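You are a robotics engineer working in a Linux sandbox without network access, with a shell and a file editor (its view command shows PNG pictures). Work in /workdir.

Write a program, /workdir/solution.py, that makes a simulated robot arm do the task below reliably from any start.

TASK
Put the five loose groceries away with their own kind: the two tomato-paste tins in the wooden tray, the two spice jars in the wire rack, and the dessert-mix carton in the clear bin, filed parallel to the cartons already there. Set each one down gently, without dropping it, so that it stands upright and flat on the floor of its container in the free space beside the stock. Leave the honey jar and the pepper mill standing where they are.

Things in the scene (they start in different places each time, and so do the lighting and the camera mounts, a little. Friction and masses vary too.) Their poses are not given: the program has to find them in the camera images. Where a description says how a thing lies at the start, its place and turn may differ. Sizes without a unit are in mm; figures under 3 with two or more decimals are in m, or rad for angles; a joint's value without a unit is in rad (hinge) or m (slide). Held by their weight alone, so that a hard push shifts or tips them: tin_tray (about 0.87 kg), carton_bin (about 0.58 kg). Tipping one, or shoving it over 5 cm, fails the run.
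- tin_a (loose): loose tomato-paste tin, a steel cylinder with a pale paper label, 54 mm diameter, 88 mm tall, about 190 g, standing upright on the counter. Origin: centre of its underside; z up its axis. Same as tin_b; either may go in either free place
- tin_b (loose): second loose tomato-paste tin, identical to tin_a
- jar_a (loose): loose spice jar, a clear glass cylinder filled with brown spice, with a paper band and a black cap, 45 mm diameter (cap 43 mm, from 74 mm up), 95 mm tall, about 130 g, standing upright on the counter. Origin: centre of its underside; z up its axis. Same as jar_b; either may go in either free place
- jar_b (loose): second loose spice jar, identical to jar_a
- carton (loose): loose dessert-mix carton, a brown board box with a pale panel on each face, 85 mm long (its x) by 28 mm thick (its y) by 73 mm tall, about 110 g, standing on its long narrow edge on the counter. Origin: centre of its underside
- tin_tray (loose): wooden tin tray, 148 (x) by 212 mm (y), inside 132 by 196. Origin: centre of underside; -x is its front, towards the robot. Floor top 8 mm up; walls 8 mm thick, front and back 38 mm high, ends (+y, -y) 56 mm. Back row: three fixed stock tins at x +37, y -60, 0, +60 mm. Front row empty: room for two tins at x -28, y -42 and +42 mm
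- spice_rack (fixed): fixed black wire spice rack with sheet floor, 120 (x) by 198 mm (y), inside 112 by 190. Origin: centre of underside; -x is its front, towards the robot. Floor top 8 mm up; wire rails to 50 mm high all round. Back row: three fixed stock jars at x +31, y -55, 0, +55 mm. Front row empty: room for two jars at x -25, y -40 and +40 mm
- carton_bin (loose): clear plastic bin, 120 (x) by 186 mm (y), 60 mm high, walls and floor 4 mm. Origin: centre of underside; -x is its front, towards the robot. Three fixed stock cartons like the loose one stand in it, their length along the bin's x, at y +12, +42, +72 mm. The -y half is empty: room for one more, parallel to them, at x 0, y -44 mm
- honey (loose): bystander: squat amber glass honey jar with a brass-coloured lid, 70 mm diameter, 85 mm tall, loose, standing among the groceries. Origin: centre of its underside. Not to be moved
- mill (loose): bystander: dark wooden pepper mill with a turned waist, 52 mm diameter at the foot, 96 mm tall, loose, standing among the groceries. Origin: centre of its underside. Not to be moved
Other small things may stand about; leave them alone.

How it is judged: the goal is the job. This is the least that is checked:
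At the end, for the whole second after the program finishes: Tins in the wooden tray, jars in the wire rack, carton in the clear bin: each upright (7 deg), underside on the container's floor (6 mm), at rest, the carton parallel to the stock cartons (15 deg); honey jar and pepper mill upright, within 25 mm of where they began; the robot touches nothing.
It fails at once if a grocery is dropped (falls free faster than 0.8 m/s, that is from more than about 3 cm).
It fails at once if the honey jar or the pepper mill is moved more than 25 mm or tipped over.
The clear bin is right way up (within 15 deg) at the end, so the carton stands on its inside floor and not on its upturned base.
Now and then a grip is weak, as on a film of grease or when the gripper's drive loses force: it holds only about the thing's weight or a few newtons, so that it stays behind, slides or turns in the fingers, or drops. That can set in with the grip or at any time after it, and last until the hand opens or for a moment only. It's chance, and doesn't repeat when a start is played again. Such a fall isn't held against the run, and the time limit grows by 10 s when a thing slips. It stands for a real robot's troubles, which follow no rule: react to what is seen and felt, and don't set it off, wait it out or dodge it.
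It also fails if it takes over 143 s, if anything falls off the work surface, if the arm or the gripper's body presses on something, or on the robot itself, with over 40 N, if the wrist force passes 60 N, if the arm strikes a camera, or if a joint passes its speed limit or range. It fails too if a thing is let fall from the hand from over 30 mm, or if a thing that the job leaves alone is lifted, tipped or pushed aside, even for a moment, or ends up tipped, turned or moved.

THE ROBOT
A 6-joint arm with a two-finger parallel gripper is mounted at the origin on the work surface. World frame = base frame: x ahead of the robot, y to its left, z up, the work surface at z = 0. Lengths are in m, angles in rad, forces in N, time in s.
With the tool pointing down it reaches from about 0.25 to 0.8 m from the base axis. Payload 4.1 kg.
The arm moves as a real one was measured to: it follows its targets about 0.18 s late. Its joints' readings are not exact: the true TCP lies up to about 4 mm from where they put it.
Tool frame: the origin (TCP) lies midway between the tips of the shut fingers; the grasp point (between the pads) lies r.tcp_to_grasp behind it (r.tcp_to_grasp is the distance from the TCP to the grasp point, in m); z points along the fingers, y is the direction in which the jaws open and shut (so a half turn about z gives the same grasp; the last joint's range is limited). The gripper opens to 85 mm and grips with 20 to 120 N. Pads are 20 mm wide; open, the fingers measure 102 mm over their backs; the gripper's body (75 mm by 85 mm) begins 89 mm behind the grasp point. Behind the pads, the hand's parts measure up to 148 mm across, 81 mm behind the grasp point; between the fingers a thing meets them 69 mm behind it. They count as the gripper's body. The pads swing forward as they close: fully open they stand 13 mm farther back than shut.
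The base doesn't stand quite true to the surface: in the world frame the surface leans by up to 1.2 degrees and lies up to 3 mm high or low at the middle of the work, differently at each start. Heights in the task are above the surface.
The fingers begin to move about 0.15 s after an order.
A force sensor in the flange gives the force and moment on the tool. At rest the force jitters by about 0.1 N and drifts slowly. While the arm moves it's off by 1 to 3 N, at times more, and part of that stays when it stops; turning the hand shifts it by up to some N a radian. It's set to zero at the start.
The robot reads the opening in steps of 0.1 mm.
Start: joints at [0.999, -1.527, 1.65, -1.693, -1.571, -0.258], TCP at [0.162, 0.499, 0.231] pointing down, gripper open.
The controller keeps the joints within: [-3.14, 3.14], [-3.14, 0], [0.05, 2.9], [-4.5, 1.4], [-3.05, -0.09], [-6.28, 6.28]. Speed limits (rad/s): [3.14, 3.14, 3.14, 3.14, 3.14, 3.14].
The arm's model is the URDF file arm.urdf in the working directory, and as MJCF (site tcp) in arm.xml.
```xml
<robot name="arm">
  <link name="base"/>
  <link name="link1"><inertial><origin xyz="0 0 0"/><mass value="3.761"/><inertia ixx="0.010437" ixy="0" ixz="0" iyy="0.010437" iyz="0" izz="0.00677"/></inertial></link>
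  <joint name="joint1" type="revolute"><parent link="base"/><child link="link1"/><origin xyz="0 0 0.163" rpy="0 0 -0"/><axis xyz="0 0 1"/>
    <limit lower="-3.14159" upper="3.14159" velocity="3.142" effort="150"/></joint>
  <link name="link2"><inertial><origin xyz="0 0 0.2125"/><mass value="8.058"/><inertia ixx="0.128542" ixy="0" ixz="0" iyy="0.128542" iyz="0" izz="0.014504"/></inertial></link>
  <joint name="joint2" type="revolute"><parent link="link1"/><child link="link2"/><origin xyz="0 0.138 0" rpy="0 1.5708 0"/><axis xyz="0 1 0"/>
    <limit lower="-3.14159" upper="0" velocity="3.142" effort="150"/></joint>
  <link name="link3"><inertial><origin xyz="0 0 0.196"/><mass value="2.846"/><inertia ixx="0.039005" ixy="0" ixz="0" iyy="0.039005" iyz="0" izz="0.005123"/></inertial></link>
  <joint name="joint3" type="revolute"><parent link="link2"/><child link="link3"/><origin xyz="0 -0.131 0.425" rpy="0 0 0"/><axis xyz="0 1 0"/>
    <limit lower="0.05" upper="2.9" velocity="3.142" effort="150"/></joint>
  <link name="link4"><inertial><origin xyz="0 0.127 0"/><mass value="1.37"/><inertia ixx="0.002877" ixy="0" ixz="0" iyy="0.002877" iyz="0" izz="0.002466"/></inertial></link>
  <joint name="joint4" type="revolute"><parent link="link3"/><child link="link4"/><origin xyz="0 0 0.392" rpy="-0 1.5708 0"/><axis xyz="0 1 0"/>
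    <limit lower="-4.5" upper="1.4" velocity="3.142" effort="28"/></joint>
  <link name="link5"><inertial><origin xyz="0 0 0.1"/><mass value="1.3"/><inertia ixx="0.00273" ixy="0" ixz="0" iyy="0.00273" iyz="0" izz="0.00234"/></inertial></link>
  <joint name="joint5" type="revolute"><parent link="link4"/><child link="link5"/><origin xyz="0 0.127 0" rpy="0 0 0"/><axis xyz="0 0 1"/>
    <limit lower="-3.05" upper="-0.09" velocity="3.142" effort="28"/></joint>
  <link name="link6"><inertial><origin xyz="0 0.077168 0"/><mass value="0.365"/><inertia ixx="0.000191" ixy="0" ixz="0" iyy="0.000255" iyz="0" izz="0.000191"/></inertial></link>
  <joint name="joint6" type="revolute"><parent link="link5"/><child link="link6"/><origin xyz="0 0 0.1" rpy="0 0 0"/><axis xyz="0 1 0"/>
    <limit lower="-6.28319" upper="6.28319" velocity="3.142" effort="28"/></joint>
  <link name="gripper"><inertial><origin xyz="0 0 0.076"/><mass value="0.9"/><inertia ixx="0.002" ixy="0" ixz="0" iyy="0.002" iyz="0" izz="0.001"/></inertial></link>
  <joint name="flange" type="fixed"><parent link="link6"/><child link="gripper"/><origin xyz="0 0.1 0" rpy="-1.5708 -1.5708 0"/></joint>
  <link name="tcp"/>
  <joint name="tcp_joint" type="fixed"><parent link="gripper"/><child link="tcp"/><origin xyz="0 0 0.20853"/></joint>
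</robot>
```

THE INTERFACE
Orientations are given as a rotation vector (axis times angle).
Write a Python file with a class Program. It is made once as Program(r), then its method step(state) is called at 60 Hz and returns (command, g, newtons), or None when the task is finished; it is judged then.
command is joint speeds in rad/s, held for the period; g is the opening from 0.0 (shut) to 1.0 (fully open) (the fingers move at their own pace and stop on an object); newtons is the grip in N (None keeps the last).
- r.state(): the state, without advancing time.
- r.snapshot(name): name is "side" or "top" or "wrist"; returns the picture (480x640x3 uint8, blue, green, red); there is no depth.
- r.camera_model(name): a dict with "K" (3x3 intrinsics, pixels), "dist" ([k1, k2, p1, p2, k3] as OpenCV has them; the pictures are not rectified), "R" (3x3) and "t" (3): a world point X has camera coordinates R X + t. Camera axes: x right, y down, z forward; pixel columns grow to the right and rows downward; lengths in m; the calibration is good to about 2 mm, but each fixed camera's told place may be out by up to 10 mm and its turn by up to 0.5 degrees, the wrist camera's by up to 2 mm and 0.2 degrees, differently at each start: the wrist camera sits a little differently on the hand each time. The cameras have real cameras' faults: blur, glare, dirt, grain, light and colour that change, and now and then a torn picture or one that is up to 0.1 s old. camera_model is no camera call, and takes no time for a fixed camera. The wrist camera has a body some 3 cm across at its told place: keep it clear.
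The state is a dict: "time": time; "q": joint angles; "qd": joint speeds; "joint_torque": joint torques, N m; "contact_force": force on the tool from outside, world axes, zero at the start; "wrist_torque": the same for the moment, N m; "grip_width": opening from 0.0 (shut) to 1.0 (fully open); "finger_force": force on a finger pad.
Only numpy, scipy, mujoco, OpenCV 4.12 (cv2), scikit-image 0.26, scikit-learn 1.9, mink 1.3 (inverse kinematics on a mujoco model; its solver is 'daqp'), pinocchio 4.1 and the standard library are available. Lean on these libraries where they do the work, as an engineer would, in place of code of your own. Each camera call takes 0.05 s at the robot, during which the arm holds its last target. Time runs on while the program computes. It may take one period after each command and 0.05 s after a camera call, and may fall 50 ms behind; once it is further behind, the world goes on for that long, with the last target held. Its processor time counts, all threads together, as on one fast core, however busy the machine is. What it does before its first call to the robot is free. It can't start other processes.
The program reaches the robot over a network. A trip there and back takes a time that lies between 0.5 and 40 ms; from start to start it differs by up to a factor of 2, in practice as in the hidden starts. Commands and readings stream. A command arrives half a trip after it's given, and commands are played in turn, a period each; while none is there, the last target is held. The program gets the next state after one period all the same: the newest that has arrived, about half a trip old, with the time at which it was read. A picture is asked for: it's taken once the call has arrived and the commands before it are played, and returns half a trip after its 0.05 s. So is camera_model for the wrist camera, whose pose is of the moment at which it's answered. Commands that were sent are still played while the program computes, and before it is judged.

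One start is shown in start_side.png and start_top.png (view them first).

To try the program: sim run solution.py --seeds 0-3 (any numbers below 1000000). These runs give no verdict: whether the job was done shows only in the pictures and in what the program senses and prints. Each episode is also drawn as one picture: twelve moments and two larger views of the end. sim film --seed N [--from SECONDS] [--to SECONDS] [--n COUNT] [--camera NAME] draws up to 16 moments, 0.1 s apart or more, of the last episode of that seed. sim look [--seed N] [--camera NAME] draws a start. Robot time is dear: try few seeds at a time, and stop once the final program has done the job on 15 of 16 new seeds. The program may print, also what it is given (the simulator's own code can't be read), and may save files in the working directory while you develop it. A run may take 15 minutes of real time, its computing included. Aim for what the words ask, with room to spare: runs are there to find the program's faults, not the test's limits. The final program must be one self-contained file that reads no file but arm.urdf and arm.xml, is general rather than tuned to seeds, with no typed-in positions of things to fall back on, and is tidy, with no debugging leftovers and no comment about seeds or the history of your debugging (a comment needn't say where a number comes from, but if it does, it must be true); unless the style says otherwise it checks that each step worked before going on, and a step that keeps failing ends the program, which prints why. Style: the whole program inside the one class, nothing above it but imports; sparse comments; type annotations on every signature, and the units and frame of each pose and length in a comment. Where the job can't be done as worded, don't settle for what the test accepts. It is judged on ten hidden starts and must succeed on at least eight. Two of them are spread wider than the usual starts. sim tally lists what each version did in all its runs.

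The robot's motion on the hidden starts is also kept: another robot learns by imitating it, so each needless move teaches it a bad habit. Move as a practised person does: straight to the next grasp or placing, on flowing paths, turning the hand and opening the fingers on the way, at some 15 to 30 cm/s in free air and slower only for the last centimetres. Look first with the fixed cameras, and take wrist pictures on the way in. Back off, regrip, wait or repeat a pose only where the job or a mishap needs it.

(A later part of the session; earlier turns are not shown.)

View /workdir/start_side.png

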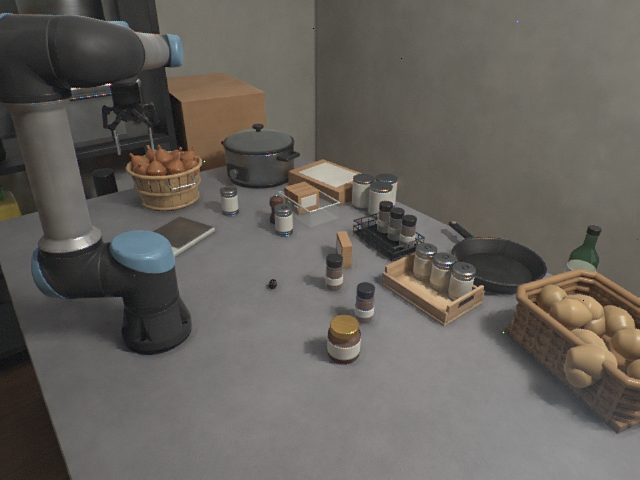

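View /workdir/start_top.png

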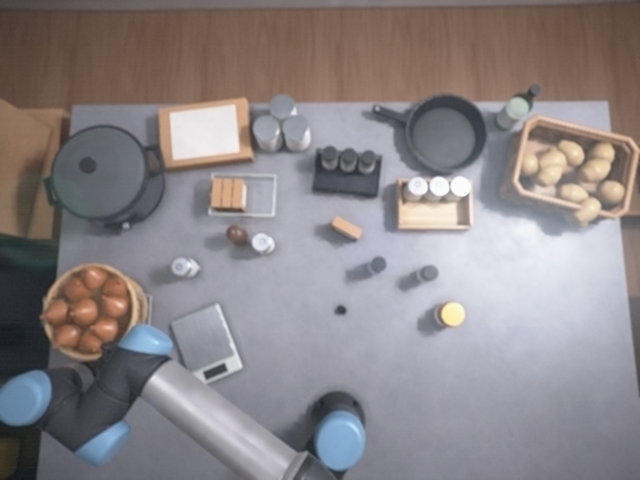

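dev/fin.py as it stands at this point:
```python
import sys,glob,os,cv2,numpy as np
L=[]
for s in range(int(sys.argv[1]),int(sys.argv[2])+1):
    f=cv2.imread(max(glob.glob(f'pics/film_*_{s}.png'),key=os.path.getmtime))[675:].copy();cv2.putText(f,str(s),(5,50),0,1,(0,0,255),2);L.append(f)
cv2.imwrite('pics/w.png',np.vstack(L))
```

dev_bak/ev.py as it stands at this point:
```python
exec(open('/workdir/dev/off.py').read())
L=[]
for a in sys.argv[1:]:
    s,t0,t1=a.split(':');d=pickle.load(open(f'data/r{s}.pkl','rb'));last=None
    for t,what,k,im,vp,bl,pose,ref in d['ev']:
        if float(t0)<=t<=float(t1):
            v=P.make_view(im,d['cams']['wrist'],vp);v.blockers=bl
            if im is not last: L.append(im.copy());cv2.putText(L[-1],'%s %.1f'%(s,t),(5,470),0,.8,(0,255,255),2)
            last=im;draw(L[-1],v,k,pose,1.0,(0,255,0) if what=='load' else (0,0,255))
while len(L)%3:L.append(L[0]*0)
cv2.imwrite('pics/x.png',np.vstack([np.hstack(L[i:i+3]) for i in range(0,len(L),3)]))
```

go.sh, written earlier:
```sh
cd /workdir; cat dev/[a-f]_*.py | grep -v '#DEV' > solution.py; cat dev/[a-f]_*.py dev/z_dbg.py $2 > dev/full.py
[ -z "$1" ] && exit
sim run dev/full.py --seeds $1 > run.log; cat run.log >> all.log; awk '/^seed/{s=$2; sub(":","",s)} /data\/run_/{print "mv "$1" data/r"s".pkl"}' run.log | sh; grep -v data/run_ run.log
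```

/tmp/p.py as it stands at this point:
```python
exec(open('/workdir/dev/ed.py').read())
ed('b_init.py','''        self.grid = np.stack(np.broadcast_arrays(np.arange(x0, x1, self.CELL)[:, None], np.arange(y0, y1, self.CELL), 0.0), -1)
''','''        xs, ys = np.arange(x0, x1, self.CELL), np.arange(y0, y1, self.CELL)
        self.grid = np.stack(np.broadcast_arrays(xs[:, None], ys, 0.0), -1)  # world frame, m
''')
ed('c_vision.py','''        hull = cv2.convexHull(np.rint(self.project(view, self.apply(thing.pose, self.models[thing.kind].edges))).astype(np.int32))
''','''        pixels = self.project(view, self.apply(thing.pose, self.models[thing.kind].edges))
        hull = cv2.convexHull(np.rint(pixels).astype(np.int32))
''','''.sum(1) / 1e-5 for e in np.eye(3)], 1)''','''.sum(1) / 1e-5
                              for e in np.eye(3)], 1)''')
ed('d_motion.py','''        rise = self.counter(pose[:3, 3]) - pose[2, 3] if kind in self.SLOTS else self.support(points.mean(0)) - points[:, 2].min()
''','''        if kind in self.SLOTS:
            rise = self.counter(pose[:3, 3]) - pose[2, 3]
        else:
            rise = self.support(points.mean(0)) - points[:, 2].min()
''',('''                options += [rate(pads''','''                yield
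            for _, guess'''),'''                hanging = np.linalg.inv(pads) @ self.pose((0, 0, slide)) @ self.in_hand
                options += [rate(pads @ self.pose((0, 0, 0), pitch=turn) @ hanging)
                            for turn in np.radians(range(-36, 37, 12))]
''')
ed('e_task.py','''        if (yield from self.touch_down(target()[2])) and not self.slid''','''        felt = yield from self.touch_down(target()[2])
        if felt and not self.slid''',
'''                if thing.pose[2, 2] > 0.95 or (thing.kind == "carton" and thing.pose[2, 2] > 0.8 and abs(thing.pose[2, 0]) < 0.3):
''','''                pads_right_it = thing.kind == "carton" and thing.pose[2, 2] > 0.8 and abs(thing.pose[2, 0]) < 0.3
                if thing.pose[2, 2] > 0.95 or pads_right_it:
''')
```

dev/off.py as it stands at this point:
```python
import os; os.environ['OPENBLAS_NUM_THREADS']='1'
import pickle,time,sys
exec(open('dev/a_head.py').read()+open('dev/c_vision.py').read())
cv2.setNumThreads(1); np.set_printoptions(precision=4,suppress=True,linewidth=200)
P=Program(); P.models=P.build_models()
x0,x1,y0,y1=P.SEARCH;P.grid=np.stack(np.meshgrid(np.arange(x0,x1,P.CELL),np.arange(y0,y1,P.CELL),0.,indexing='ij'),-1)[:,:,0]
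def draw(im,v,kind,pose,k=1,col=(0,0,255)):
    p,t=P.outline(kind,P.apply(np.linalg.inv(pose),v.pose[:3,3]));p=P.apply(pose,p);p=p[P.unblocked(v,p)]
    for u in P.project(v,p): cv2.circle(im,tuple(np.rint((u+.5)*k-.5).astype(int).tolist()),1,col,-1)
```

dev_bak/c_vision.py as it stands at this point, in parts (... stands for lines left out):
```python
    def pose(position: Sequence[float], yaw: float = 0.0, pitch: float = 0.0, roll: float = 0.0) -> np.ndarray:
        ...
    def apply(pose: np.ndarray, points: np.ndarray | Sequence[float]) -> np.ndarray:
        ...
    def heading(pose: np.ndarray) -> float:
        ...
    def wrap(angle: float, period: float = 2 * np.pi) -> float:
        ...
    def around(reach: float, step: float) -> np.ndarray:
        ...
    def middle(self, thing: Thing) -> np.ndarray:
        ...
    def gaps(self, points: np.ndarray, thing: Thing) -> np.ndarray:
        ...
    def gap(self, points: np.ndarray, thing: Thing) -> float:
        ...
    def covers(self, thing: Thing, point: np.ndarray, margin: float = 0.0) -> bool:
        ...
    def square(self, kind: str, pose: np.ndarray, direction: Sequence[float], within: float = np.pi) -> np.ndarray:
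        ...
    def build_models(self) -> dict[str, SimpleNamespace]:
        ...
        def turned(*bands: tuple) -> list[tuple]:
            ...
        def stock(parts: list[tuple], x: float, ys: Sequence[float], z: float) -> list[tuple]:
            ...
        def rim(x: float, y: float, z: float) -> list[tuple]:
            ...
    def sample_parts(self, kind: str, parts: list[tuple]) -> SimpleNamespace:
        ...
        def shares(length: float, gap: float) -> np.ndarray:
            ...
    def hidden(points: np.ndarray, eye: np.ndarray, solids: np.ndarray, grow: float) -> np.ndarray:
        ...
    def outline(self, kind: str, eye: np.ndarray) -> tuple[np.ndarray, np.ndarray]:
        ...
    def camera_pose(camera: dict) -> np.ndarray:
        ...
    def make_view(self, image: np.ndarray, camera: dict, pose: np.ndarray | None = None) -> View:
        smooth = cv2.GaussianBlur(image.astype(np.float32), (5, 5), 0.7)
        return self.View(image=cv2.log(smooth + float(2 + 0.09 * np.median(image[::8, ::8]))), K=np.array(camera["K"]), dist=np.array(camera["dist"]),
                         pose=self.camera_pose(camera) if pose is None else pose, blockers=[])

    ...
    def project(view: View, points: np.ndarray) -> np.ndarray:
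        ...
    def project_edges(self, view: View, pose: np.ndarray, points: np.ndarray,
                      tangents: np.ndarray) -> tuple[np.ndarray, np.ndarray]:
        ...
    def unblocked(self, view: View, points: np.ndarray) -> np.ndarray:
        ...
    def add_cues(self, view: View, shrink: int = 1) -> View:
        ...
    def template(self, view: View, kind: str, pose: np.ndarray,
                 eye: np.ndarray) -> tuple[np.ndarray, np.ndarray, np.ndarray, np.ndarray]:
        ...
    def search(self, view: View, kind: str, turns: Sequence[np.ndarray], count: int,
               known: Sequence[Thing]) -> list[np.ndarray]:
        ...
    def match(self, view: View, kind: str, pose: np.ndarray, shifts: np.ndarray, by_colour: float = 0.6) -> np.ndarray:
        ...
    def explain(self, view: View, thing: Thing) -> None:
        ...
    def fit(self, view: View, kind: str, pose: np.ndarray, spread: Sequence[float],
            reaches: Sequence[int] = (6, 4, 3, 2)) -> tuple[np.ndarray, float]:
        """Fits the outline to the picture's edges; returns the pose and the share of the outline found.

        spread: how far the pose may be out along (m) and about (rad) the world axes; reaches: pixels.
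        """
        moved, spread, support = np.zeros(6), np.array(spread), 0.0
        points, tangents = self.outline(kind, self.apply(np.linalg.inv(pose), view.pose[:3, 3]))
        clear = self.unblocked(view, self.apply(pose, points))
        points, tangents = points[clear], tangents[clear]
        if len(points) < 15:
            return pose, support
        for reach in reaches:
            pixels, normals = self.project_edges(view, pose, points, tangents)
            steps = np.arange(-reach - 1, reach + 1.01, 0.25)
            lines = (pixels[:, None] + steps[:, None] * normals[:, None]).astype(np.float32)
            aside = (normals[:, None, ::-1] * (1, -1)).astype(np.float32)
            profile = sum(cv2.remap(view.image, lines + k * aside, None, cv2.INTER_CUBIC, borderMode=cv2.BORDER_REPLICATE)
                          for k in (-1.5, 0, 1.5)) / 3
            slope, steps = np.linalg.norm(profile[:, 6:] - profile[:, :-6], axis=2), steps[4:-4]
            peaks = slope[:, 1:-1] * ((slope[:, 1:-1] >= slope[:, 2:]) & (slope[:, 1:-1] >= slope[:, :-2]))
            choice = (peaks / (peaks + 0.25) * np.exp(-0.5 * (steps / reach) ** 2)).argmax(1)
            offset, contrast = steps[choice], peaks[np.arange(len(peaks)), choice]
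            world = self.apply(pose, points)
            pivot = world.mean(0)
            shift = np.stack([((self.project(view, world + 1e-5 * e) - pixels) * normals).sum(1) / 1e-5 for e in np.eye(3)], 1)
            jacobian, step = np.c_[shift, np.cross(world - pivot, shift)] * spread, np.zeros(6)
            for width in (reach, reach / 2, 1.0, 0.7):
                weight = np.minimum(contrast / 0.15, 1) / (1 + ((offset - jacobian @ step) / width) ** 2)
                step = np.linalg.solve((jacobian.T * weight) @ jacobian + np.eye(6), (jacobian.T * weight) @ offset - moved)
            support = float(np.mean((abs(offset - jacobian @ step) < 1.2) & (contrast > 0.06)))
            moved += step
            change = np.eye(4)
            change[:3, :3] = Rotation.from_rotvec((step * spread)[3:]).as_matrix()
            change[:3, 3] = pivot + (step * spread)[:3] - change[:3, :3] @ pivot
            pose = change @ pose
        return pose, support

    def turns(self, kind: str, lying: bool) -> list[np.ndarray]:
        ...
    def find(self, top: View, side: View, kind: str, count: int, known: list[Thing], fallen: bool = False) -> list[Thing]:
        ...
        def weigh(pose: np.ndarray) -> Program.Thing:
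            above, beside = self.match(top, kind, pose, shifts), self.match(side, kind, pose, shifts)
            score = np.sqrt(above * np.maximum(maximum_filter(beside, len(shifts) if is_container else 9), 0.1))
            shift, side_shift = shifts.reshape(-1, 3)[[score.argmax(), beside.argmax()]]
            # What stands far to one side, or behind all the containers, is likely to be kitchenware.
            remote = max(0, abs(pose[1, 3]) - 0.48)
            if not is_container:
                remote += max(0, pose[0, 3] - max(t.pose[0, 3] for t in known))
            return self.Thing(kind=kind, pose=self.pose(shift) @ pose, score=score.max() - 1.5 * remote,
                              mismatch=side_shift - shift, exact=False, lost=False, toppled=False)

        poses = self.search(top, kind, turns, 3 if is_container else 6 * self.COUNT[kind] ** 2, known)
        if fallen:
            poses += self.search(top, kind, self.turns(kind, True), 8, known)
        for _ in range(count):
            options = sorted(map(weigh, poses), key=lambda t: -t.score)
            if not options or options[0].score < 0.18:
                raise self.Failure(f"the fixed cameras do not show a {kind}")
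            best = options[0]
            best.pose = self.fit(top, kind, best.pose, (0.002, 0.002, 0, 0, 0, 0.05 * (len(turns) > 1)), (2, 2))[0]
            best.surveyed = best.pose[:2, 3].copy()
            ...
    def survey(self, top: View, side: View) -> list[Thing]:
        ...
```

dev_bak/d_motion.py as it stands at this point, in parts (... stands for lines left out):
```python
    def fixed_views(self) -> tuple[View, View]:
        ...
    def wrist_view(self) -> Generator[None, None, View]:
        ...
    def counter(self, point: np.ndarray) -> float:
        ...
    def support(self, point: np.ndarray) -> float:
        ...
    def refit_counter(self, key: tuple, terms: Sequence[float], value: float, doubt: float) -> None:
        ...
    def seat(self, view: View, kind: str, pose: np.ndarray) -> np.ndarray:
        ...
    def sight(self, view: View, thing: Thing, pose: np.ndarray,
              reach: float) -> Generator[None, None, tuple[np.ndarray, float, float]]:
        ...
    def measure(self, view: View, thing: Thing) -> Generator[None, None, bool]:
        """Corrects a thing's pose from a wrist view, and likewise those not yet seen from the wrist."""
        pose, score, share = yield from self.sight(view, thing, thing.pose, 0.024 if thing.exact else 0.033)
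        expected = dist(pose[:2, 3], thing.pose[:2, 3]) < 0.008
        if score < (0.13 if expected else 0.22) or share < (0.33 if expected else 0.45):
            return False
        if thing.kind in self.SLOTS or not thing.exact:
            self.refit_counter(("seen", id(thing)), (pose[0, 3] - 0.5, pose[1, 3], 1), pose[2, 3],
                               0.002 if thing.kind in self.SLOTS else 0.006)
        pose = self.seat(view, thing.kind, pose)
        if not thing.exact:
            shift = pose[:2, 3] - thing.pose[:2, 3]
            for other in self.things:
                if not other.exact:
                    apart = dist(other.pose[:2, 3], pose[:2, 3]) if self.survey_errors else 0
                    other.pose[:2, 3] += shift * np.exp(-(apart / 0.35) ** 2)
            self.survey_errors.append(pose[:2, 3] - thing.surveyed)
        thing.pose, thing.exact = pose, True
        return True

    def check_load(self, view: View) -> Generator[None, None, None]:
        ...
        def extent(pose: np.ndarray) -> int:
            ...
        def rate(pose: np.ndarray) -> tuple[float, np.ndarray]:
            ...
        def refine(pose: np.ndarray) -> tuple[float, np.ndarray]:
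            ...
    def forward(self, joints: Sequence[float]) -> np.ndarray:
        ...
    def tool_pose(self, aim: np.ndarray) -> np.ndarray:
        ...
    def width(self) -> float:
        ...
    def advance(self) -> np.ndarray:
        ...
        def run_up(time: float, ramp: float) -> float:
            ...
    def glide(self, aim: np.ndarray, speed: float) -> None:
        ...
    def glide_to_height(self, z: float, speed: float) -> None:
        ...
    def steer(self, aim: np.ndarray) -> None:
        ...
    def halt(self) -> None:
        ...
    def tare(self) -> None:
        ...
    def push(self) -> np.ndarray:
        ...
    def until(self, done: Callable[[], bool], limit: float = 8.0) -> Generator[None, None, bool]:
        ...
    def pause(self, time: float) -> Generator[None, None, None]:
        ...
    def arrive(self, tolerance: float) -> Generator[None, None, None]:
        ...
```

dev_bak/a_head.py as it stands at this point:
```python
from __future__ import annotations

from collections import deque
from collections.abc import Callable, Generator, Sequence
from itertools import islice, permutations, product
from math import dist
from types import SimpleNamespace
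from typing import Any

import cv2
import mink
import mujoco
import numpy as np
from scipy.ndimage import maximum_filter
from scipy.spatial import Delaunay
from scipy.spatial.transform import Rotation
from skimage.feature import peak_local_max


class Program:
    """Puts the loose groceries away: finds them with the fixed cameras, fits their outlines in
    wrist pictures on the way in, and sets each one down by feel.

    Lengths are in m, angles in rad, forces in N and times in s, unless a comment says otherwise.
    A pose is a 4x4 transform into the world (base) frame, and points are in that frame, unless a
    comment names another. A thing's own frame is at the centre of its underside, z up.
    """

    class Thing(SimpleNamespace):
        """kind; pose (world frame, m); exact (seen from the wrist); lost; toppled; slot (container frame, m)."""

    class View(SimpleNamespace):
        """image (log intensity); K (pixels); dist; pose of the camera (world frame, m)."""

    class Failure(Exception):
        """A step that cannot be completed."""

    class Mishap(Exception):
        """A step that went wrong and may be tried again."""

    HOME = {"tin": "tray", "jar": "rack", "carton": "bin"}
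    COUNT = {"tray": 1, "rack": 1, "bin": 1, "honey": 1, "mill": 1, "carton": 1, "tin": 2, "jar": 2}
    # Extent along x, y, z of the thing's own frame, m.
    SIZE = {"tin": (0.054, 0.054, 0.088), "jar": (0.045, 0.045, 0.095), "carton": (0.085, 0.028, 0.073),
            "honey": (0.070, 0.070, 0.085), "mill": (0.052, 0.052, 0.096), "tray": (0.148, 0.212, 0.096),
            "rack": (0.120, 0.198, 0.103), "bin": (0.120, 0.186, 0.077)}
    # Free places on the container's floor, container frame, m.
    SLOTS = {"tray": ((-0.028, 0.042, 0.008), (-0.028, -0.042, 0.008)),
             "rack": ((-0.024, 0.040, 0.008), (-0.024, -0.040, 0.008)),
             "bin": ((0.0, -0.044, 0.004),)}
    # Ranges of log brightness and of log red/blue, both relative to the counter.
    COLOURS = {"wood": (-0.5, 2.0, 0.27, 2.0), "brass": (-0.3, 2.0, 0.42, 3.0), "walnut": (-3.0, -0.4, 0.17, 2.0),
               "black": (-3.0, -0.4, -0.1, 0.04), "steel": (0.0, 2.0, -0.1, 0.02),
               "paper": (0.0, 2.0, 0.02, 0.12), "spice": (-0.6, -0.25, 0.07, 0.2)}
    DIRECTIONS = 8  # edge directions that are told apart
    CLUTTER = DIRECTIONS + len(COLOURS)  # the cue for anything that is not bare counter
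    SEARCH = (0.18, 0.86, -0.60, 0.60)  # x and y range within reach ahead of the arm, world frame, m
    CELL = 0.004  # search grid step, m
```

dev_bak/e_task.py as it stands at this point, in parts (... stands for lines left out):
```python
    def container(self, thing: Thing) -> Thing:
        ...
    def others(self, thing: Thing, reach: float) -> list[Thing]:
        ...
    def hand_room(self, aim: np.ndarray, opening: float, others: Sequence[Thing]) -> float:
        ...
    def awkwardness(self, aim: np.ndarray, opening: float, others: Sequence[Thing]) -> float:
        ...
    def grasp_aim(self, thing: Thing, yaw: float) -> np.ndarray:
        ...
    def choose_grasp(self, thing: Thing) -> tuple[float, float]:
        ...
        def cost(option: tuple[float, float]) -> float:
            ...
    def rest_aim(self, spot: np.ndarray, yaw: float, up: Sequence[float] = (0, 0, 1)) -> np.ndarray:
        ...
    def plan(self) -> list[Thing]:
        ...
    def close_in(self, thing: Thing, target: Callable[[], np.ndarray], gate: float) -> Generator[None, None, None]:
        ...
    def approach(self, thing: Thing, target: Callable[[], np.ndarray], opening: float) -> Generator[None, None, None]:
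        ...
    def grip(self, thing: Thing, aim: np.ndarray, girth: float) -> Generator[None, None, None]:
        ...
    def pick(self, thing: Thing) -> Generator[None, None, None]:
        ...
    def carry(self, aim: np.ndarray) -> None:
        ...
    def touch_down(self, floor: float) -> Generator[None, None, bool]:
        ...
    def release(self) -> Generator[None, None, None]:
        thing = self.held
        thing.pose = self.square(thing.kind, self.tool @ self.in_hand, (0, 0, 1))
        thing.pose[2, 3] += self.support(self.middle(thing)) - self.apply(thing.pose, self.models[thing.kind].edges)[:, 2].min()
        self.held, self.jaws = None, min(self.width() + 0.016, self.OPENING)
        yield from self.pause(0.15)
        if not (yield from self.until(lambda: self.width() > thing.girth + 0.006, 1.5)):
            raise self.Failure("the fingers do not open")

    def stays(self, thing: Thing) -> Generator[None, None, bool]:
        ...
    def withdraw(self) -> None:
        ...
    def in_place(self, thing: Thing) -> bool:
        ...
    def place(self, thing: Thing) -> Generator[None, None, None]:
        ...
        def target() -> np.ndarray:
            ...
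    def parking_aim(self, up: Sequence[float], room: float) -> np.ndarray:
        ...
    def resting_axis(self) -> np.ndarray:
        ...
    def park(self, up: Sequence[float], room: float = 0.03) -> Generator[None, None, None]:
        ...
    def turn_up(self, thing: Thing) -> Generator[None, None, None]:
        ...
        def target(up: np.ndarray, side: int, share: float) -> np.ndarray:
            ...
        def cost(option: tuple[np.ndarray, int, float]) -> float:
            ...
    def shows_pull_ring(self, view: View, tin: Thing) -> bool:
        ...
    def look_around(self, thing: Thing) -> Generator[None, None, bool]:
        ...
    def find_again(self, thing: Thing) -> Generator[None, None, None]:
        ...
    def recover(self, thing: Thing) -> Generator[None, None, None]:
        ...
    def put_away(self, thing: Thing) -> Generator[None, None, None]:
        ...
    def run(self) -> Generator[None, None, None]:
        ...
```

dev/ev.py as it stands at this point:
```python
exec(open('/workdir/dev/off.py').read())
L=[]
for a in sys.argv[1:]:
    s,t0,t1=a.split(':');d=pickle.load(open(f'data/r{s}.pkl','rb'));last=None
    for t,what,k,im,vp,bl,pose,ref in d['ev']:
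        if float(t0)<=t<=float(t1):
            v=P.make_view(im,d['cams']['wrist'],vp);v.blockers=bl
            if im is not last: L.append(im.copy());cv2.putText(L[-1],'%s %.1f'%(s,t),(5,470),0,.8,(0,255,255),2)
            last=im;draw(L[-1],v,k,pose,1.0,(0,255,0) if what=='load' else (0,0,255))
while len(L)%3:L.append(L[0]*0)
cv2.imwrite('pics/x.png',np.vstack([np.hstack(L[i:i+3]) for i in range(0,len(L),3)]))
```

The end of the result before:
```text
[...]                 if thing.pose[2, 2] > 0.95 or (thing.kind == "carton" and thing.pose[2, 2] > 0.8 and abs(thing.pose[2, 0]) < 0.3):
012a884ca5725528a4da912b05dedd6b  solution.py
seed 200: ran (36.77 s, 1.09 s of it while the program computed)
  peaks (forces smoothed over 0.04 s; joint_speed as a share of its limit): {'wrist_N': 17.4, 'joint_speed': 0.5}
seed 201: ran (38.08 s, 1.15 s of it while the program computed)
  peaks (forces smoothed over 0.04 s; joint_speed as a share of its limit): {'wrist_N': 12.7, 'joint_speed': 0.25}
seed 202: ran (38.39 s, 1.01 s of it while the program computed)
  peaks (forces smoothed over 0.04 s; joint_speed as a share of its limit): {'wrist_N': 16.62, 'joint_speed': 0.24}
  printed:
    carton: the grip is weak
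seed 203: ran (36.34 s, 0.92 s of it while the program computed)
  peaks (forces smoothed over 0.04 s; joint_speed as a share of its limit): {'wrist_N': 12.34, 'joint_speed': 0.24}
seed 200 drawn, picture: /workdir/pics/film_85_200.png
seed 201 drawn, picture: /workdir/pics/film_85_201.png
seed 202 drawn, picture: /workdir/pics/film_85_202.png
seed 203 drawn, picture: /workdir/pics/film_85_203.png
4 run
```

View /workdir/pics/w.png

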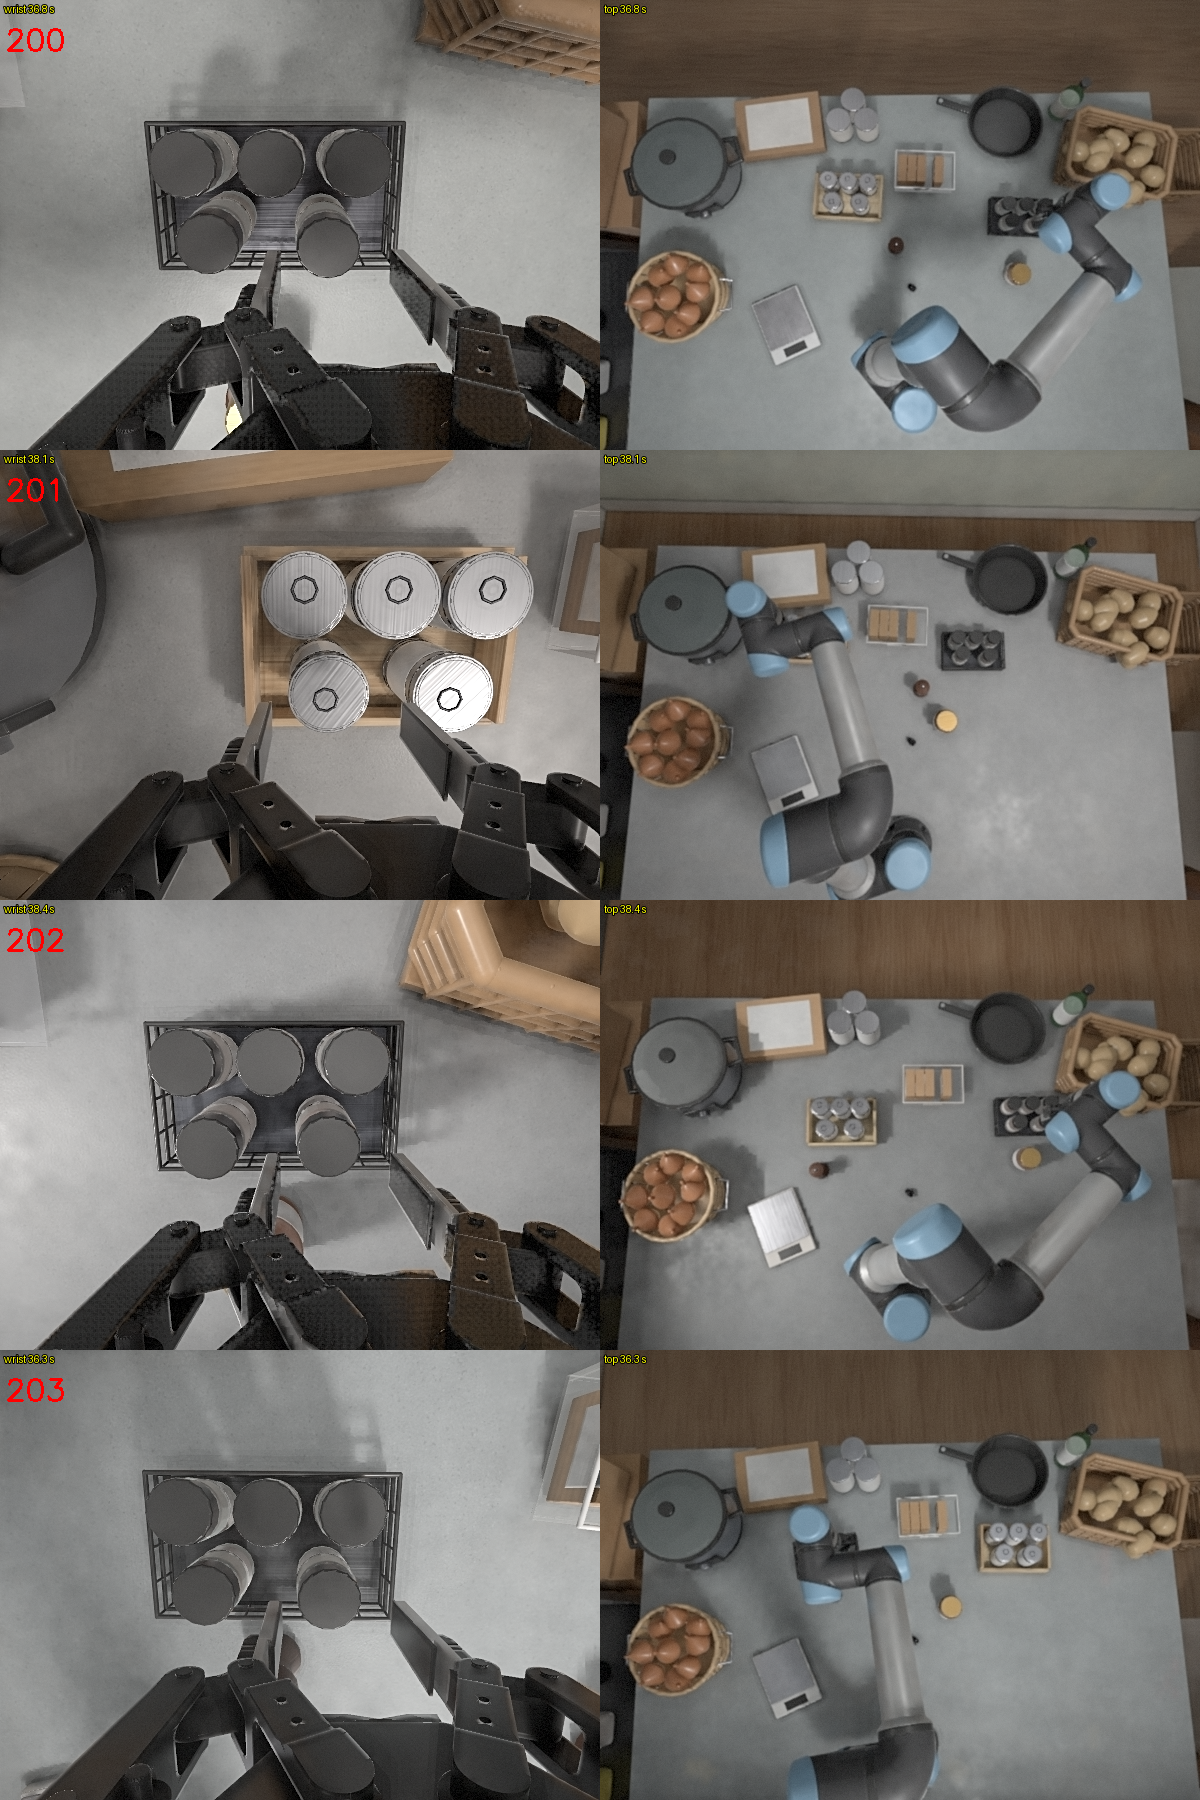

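```bash
cd /workdir; sim run solution.py --seeds 204-207 | tee -a final.log | grep -v drawn; python3 dev/fin.py 204 207
```

View /workdir/pics/w.png

```text
seed 204: ran (52.69 s, 0.88 s of it while the program computed)
  peaks (forces smoothed over 0.04 s; joint_speed as a share of its limit): {'wrist_N': 13.31, 'joint_speed': 0.31}
  printed:
    jar: the wrist camera does not show the rack
    jar: the wrist camera does not show the rack
    jar: the wrist camera does not show the rack
seed 205: ran (36.23 s, 0.86 s of it while the program computed)
  peaks (forces smoothed over 0.04 s; joint_speed as a share of its limit): {'wrist_N': 10.79, 'joint_speed': 0.28}
seed 206: ran (39.32 s, 1.02 s of it while the program computed)
  peaks (forces smoothed over 0.04 s; joint_speed as a share of its limit): {'wrist_N': 18.75, 'joint_speed': 0.46}
seed 207: ran (35.64 s, 1.08 s of it while the program computed)
  peaks (forces smoothed over 0.04 s; joint_speed as a share of its limit): {'wrist_N': 12.85, 'joint_speed': 0.47}
4 run
```

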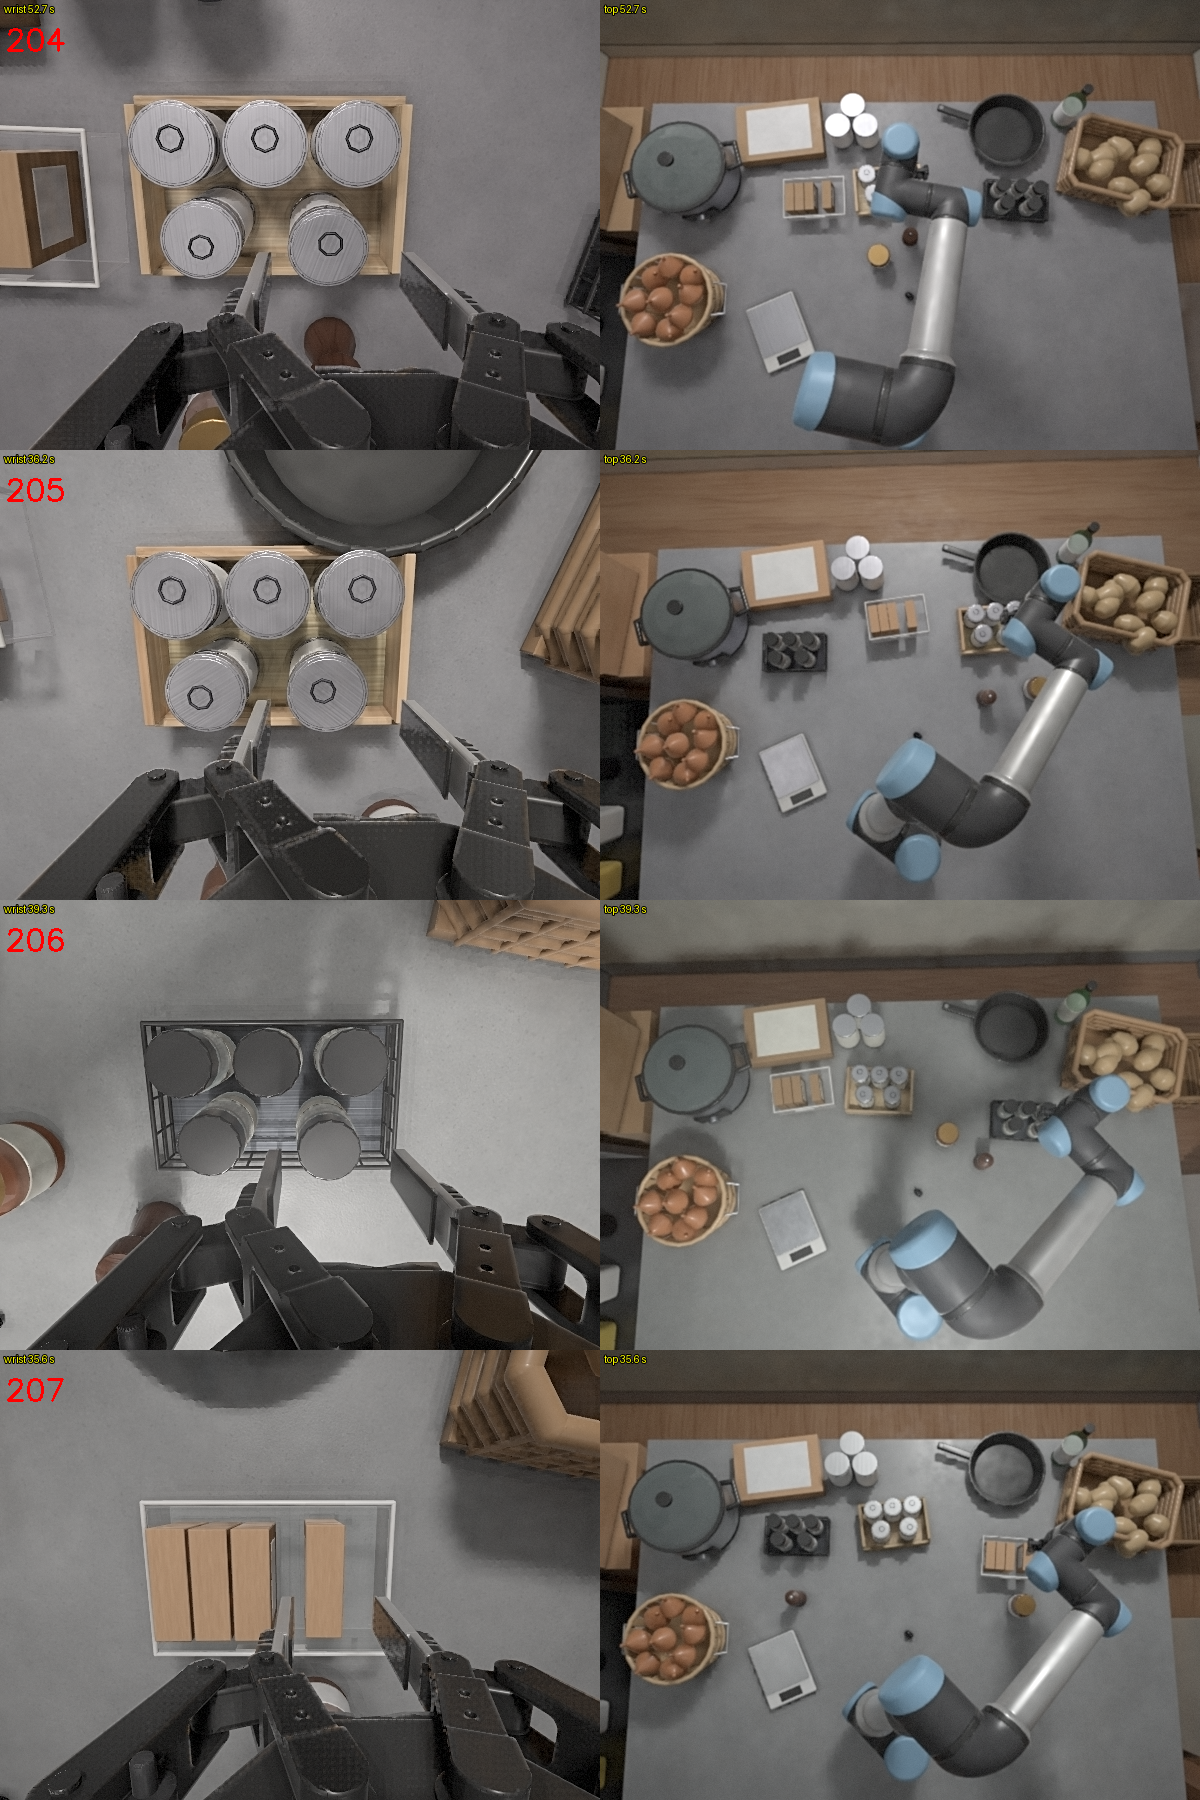

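```bash
cd /workdir; sh dev/go.sh 204-204 | grep -v load | cut -c1-130 | head -60; t=$(grep -m1 'measure rack' run.log | awk '{print $1}'); python3 dev/ev.py 204:$(python3 -c "print($t-.1,$t+1.3,sep=':')")
```

View /workdir/pics/x.png

```text
seed 204: ran (38.45 s, 0.81 s of it while the program computed)
  peaks (forces smoothed over 0.04 s; joint_speed as a share of its limit): {'wrist_N': 12.12, 'joint_speed': 0.31}
  printed:
    2.36 measure carton [-11.3   7.7   0.6] [0. 0. 1.] z 0.6 sc 0.90 sup 0.87
    2.58 measure carton [ 1.4 -0.1  2.5] [ 0.   0.  -0.1] z 2.8 sc 0.97 sup 0.89
    4.19 grip carton w 27.2 ff 24.6  [-0.4 -0.2  1.5] [-0.1  0.4  0.1]
    6.14 measure bin [-2.5 -3.   6. ] [ 0.  0. -0.] z 6.1 sc 0.84 sup 0.79
    6.38 measure bin [-0.8  0.6  3.3] [0.  0.  0.1] z 7.9 sc 0.90 sup 0.78
    7.77 touch carton w 27.2 ff 25.6 -1.2491635352469277 [-2.1 -0.8  5.4] [6.9 7.7 3.1]
    8.07 measure carton [ 2.  -0.8 -2.6] [-0.  -0.   0.2] z 7.0 sc 0.74 sup 0.73
    9.70 measure tin [ 7.3  3.8 -1.4] [0. 0. 0.] z 2.8 sc 0.85 sup 0.72
    9.82 measure tin [-2.5 -1.6 -1.1] [0. 0. 0.] z 2.9 sc 0.80 sup 0.85
    11.05 grip tin w 52.7 ff 25.2  [-0.6 -0.2  6.6] [4.9 9.1 2.8]
    12.79 measure tray [-0.8  1.7 -0.5] [ 0.  0. -0.] z 3.5 sc 0.82 sup 0.78
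    14.93 touch tin w 52.6 ff 27.2 -7.195699748584347 [-0.3 -0.3  3.5] [4.9 9.4 2.6]
    15.23 measure tin [ 1.6  0.8 -0.2] [0. 0. 0.] z 11.8 sc 0.54 sup 0.58
    16.89 measure jar [10.8  2.4  0.6] [0. 0. 0.] z 2.0 sc 0.71 sup 0.60
    17.24 measure jar [-5.3 -4.1  1.2] [0. 0. 0.] z 2.9 sc 0.73 sup 0.61
    17.62 measure jar [ 1.  -0.2  1.2] [0. 0. 0.] z 2.8 sc 0.73 sup 0.58
    18.81 grip jar w 43.1 ff 25.1  [ 0.  -0.1  5.5] [4.8 9.3 2.6]
    20.37 measure rack [8.7 0.3 2.4] [ 0.   0.  -0.1] z 2.2 sc 0.25 sup 0.36
    20.62 measure rack [10.4  1.2  5.5] [ 0.   0.  -0.9] z 5.4 sc 0.32 sup 0.41
    20.76 measure rack [12.5  0.6  6.4] [ 0.   0.  -0.5] z 6.2 sc 0.34 sup 0.46
    21.23 measure rack [-1.9 -0.4  0. ] [0.  0.  0.1] z 4.4 sc 0.33 sup 0.35
    22.48 touch jar w 43.0 ff 26.2 0.40528965420912055 [-0.5 -0.1  4.2] [2.  3.8 4.1]
    22.78 measure jar [-0.3 -0.3 -2.5] [ 0. -0. -0.] z 8.6 sc 0.26 sup 0.60
    23.98 measure jar [-9.4  1.4 -1.1] [0. 0. 0.] z 1.5 sc 0.80 sup 0.58
    24.27 measure jar [-0.9 -1.3  0.5] [0. 0. 0.] z 3.0 sc 0.79 sup 0.65
    25.46 grip jar w 43.0 ff 25.2  [-0.6  0.1  3.8] [2.1 4.  4.1]
    26.82 measure rack [ 1.7 -4.6  3.2] [0.  0.  0.7] z 6.1 sc 0.30 sup 0.45
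    28.06 touch jar w 43.0 ff 26.4 0.6702980625450383 [-0.5  0.4  4.4] [1.1 2.2 4.6]
    28.37 measure jar [ 0.   0.1 -1.7] [-0. -0. -0.] z 10.1 sc 0.27 sup 0.57
    30.07 measure tin [ 0.2 -2.2 -4.3] [0. 0. 0.] z -0.6 sc 0.67 sup 0.71
    31.31 grip tin w 52.6 ff 25.0  [-0.4  0.6  7.6] [2.4 2.9 4.4]
    33.72 measure tray [-0.2 -2.1  0.7] [0.  0.  0.3] z 5.6 sc 0.81 sup 0.83
    35.75 touch tin w 52.5 ff 27.4 -5.816412533889814 [-0.3 -0.5  3.2] [3.4 3.4 4.8]
    36.07 measure tin [-0.4 -0.4 -2. ] [-0. -0. -0.] z 11.3 sc 0.60 sup 0.67
seed 204 drawn, picture: /workdir/pics/film_90_204.png
1 run
```

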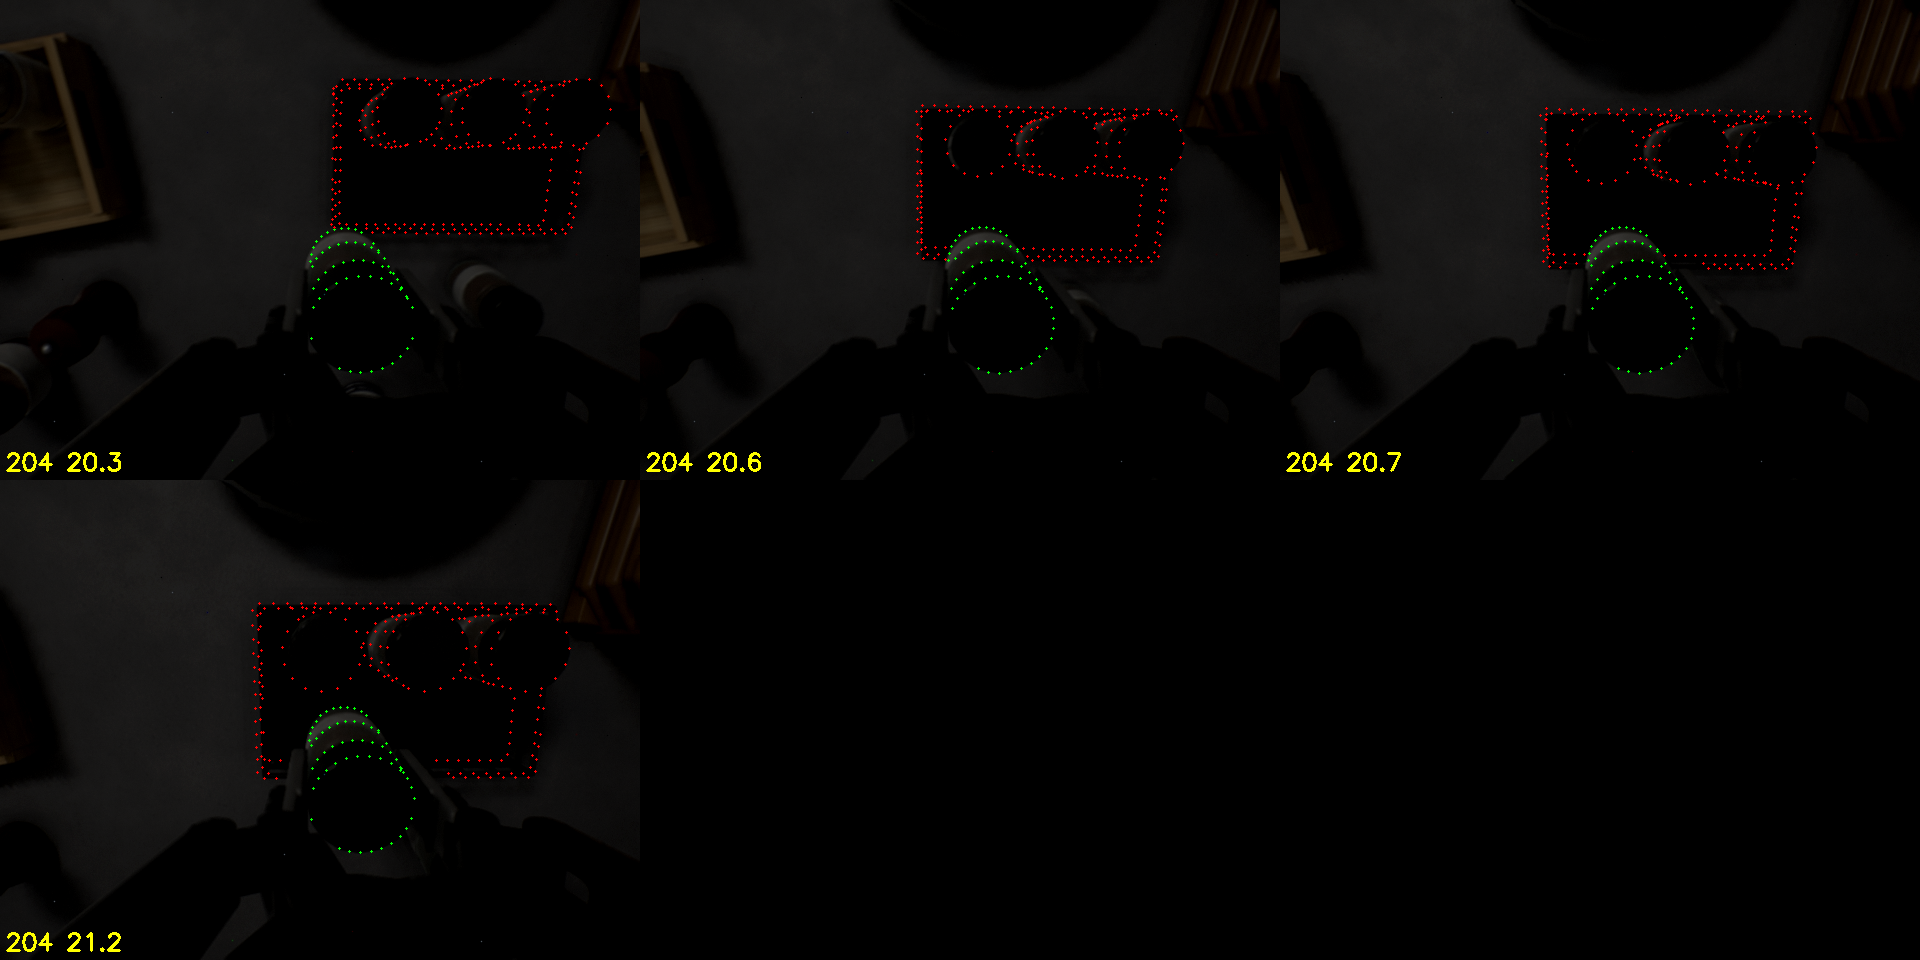

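```bash
cd /workdir; grep "load tin" run.log | cut -c1-100; cat > /tmp/p.py <<'E'
exec(open('/workdir/dev/ed.py').read())
ed('c_vision.py',
'''if pose is None else pose, blockers=[])''','''if pose is None else pose, black=np.log(floor + 2), blockers=[])''',
'''            support = float(np.mean((abs(offset - jacobian @ step) < 1.2) & (contrast > 0.06)))
''','''            found = (abs(offset - jacobian @ step) < 1.2) & (contrast > 0.06)
            lit = found | (profile.max((1, 2)) > view.black)  # no edge can show where the picture is black
            support = float(found.mean() / max(lit.mean(), 0.6))
''')
ed('d_motion.py',
'''        if score < (0.13 if expected''','''        if thing.kind in self.SLOTS:  # two faint sightings that agree will do
            expected, thing.glimpse = expected or dist(pose[:2, 3], thing.glimpse) < 0.004, pose[:2, 3].copy()
        if score < (0.13 if expected''')
ed('c_vision.py','best.surveyed = best.pose','best.surveyed = best.glimpse = best.pose')
ed('a_head.py',('        kind; pose (world','    class Failure'),'''        kind; pose (world frame, m); surveyed and glimpse (x and y as first and as last seen, world frame, m);
        score and mismatch (side view less top view, world frame, m) in the fixed cameras; slot (container
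        frame, m); girth (between the pads, m); exact (seen from the wrist); lost; fallen; blocked (count of grasps).
        """

    class View(SimpleNamespace):
        """A picture.

        image and its black level (log intensity); K (pixels); dist; pose of the camera and, for the wrist, of the
        tool (world frame, m); blockers (poses and solids that may hide things); cues (maps, shrink times smaller).
        """

''')
ed('e_task.py','''        thing.pose[2, 3] += self.support(self.middle(thing)) - self.apply(thing.pose, self.models[thing.kind].edges)[:, 2].min()
''','''        lowest = self.apply(thing.pose, self.models[thing.kind].edges)[:, 2].min()
        thing.pose[2, 3] += self.support(self.middle(thing)) - lowest
''')
E
python3 /tmp/p.py; sh dev/go.sh; cat > dev/t17.py <<'E'
exec(open('/workdir/dev/off.py').read())
rng=np.random.default_rng(0)
for s,sub in ((204,0),(204,5),(204,9),(5,0),(5,3),(102,25),(104,40)):
    d=pickle.load(open(f'data/r{s}.pkl','rb'));R={}
    for t,what,k,im,vp,bl,pose,ref in d['ev']:
        if what!='measure':continue
        v=P.add_cues(P.make_view(cv2.subtract(im,np.full_like(im,sub)),d['cams']['wrist'],vp),2);v.blockers=bl
        g=P.pose((*rng.uniform(-.01,.01,2),0))@pose;sh=P.around(.033,.0015);sc=P.match(v,k,g,sh)
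        p,su=P.fit(v,k,P.pose(sh.reshape(-1,3)[sc.argmax()])@g,(.005,.005,.002,0,0,.08*(k not in('tin','jar'))))
        R.setdefault(k,[]).append((sc.max(),su,np.linalg.norm((p-pose)[:2,3])*1e3))
    print(s,sub,*['| %s %.2f/%.2f e%.1f'%(k,*np.min(r,0)[:2],np.max(r,0)[2]) for k,r in sorted(R.items())])
E
python3 dev/t17.py
```

```text
    12.76 load tin [-1.5 -0.3 -8.2] [ 0.4 -0.1  0. ] z 119.6 sc 0.66 sup 0.00
    33.68 load tin [-5.4  0.2 -7.7] [ 0.1  2.6 -0. ] z 120.7 sc 0.67 sup 0.00
204 0 | bin 0.89/0.75 e1.1 | carton 0.77/0.78 e0.6 | jar 0.24/0.65 e5.5 | rack 0.28/0.54 e4.4 | tin 0.43/0.71 e3.7 | tray 0.75/0.79 e0.1
204 5 | bin 0.99/0.73 e0.8 | carton 0.80/0.70 e1.7 | jar 0.21/0.60 e5.6 | rack 0.21/0.52 e2.6 | tin 0.36/0.35 e3.4 | tray 0.64/0.73 e0.1
204 9 | bin 0.87/0.74 e1.0 | carton 0.71/0.61 e4.9 | jar 0.20/0.69 e5.5 | rack 0.18/0.45 e2.8 | tin 0.35/0.28 e4.1 | tray 0.67/0.71 e0.2
5 0 | bin 0.74/0.78 e0.3 | carton 0.51/0.80 e6.2 | jar 0.25/0.62 e7.1 | rack 0.18/0.63 e3.0 | tin 0.46/0.69 e1.5 | tray 0.59/0.74 e0.3
5 3 | bin 0.75/0.80 e0.4 | carton 0.38/0.74 e5.9 | jar 0.24/0.68 e0.8 | rack 0.17/0.58 e2.7 | tin 0.34/0.67 e3.2 | tray 0.51/0.71 e0.3
102 25 | bin 0.72/0.75 e0.5 | carton 0.58/0.75 e1.5 | jar 0.28/0.71 e2.2 | rack 0.28/0.62 e1.4 | tin 0.50/0.73 e1.4 | tray 0.62/0.82 e0.1
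104 40 | bin 0.79/0.69 e0.3 | carton 0.70/0.87 e0.5 | jar 0.43/0.61 e1.8 | rack 0.43/0.57 e2.2 | tin 0.57/0.72 e0.4 | tray 0.53/0.72 e0.2
```

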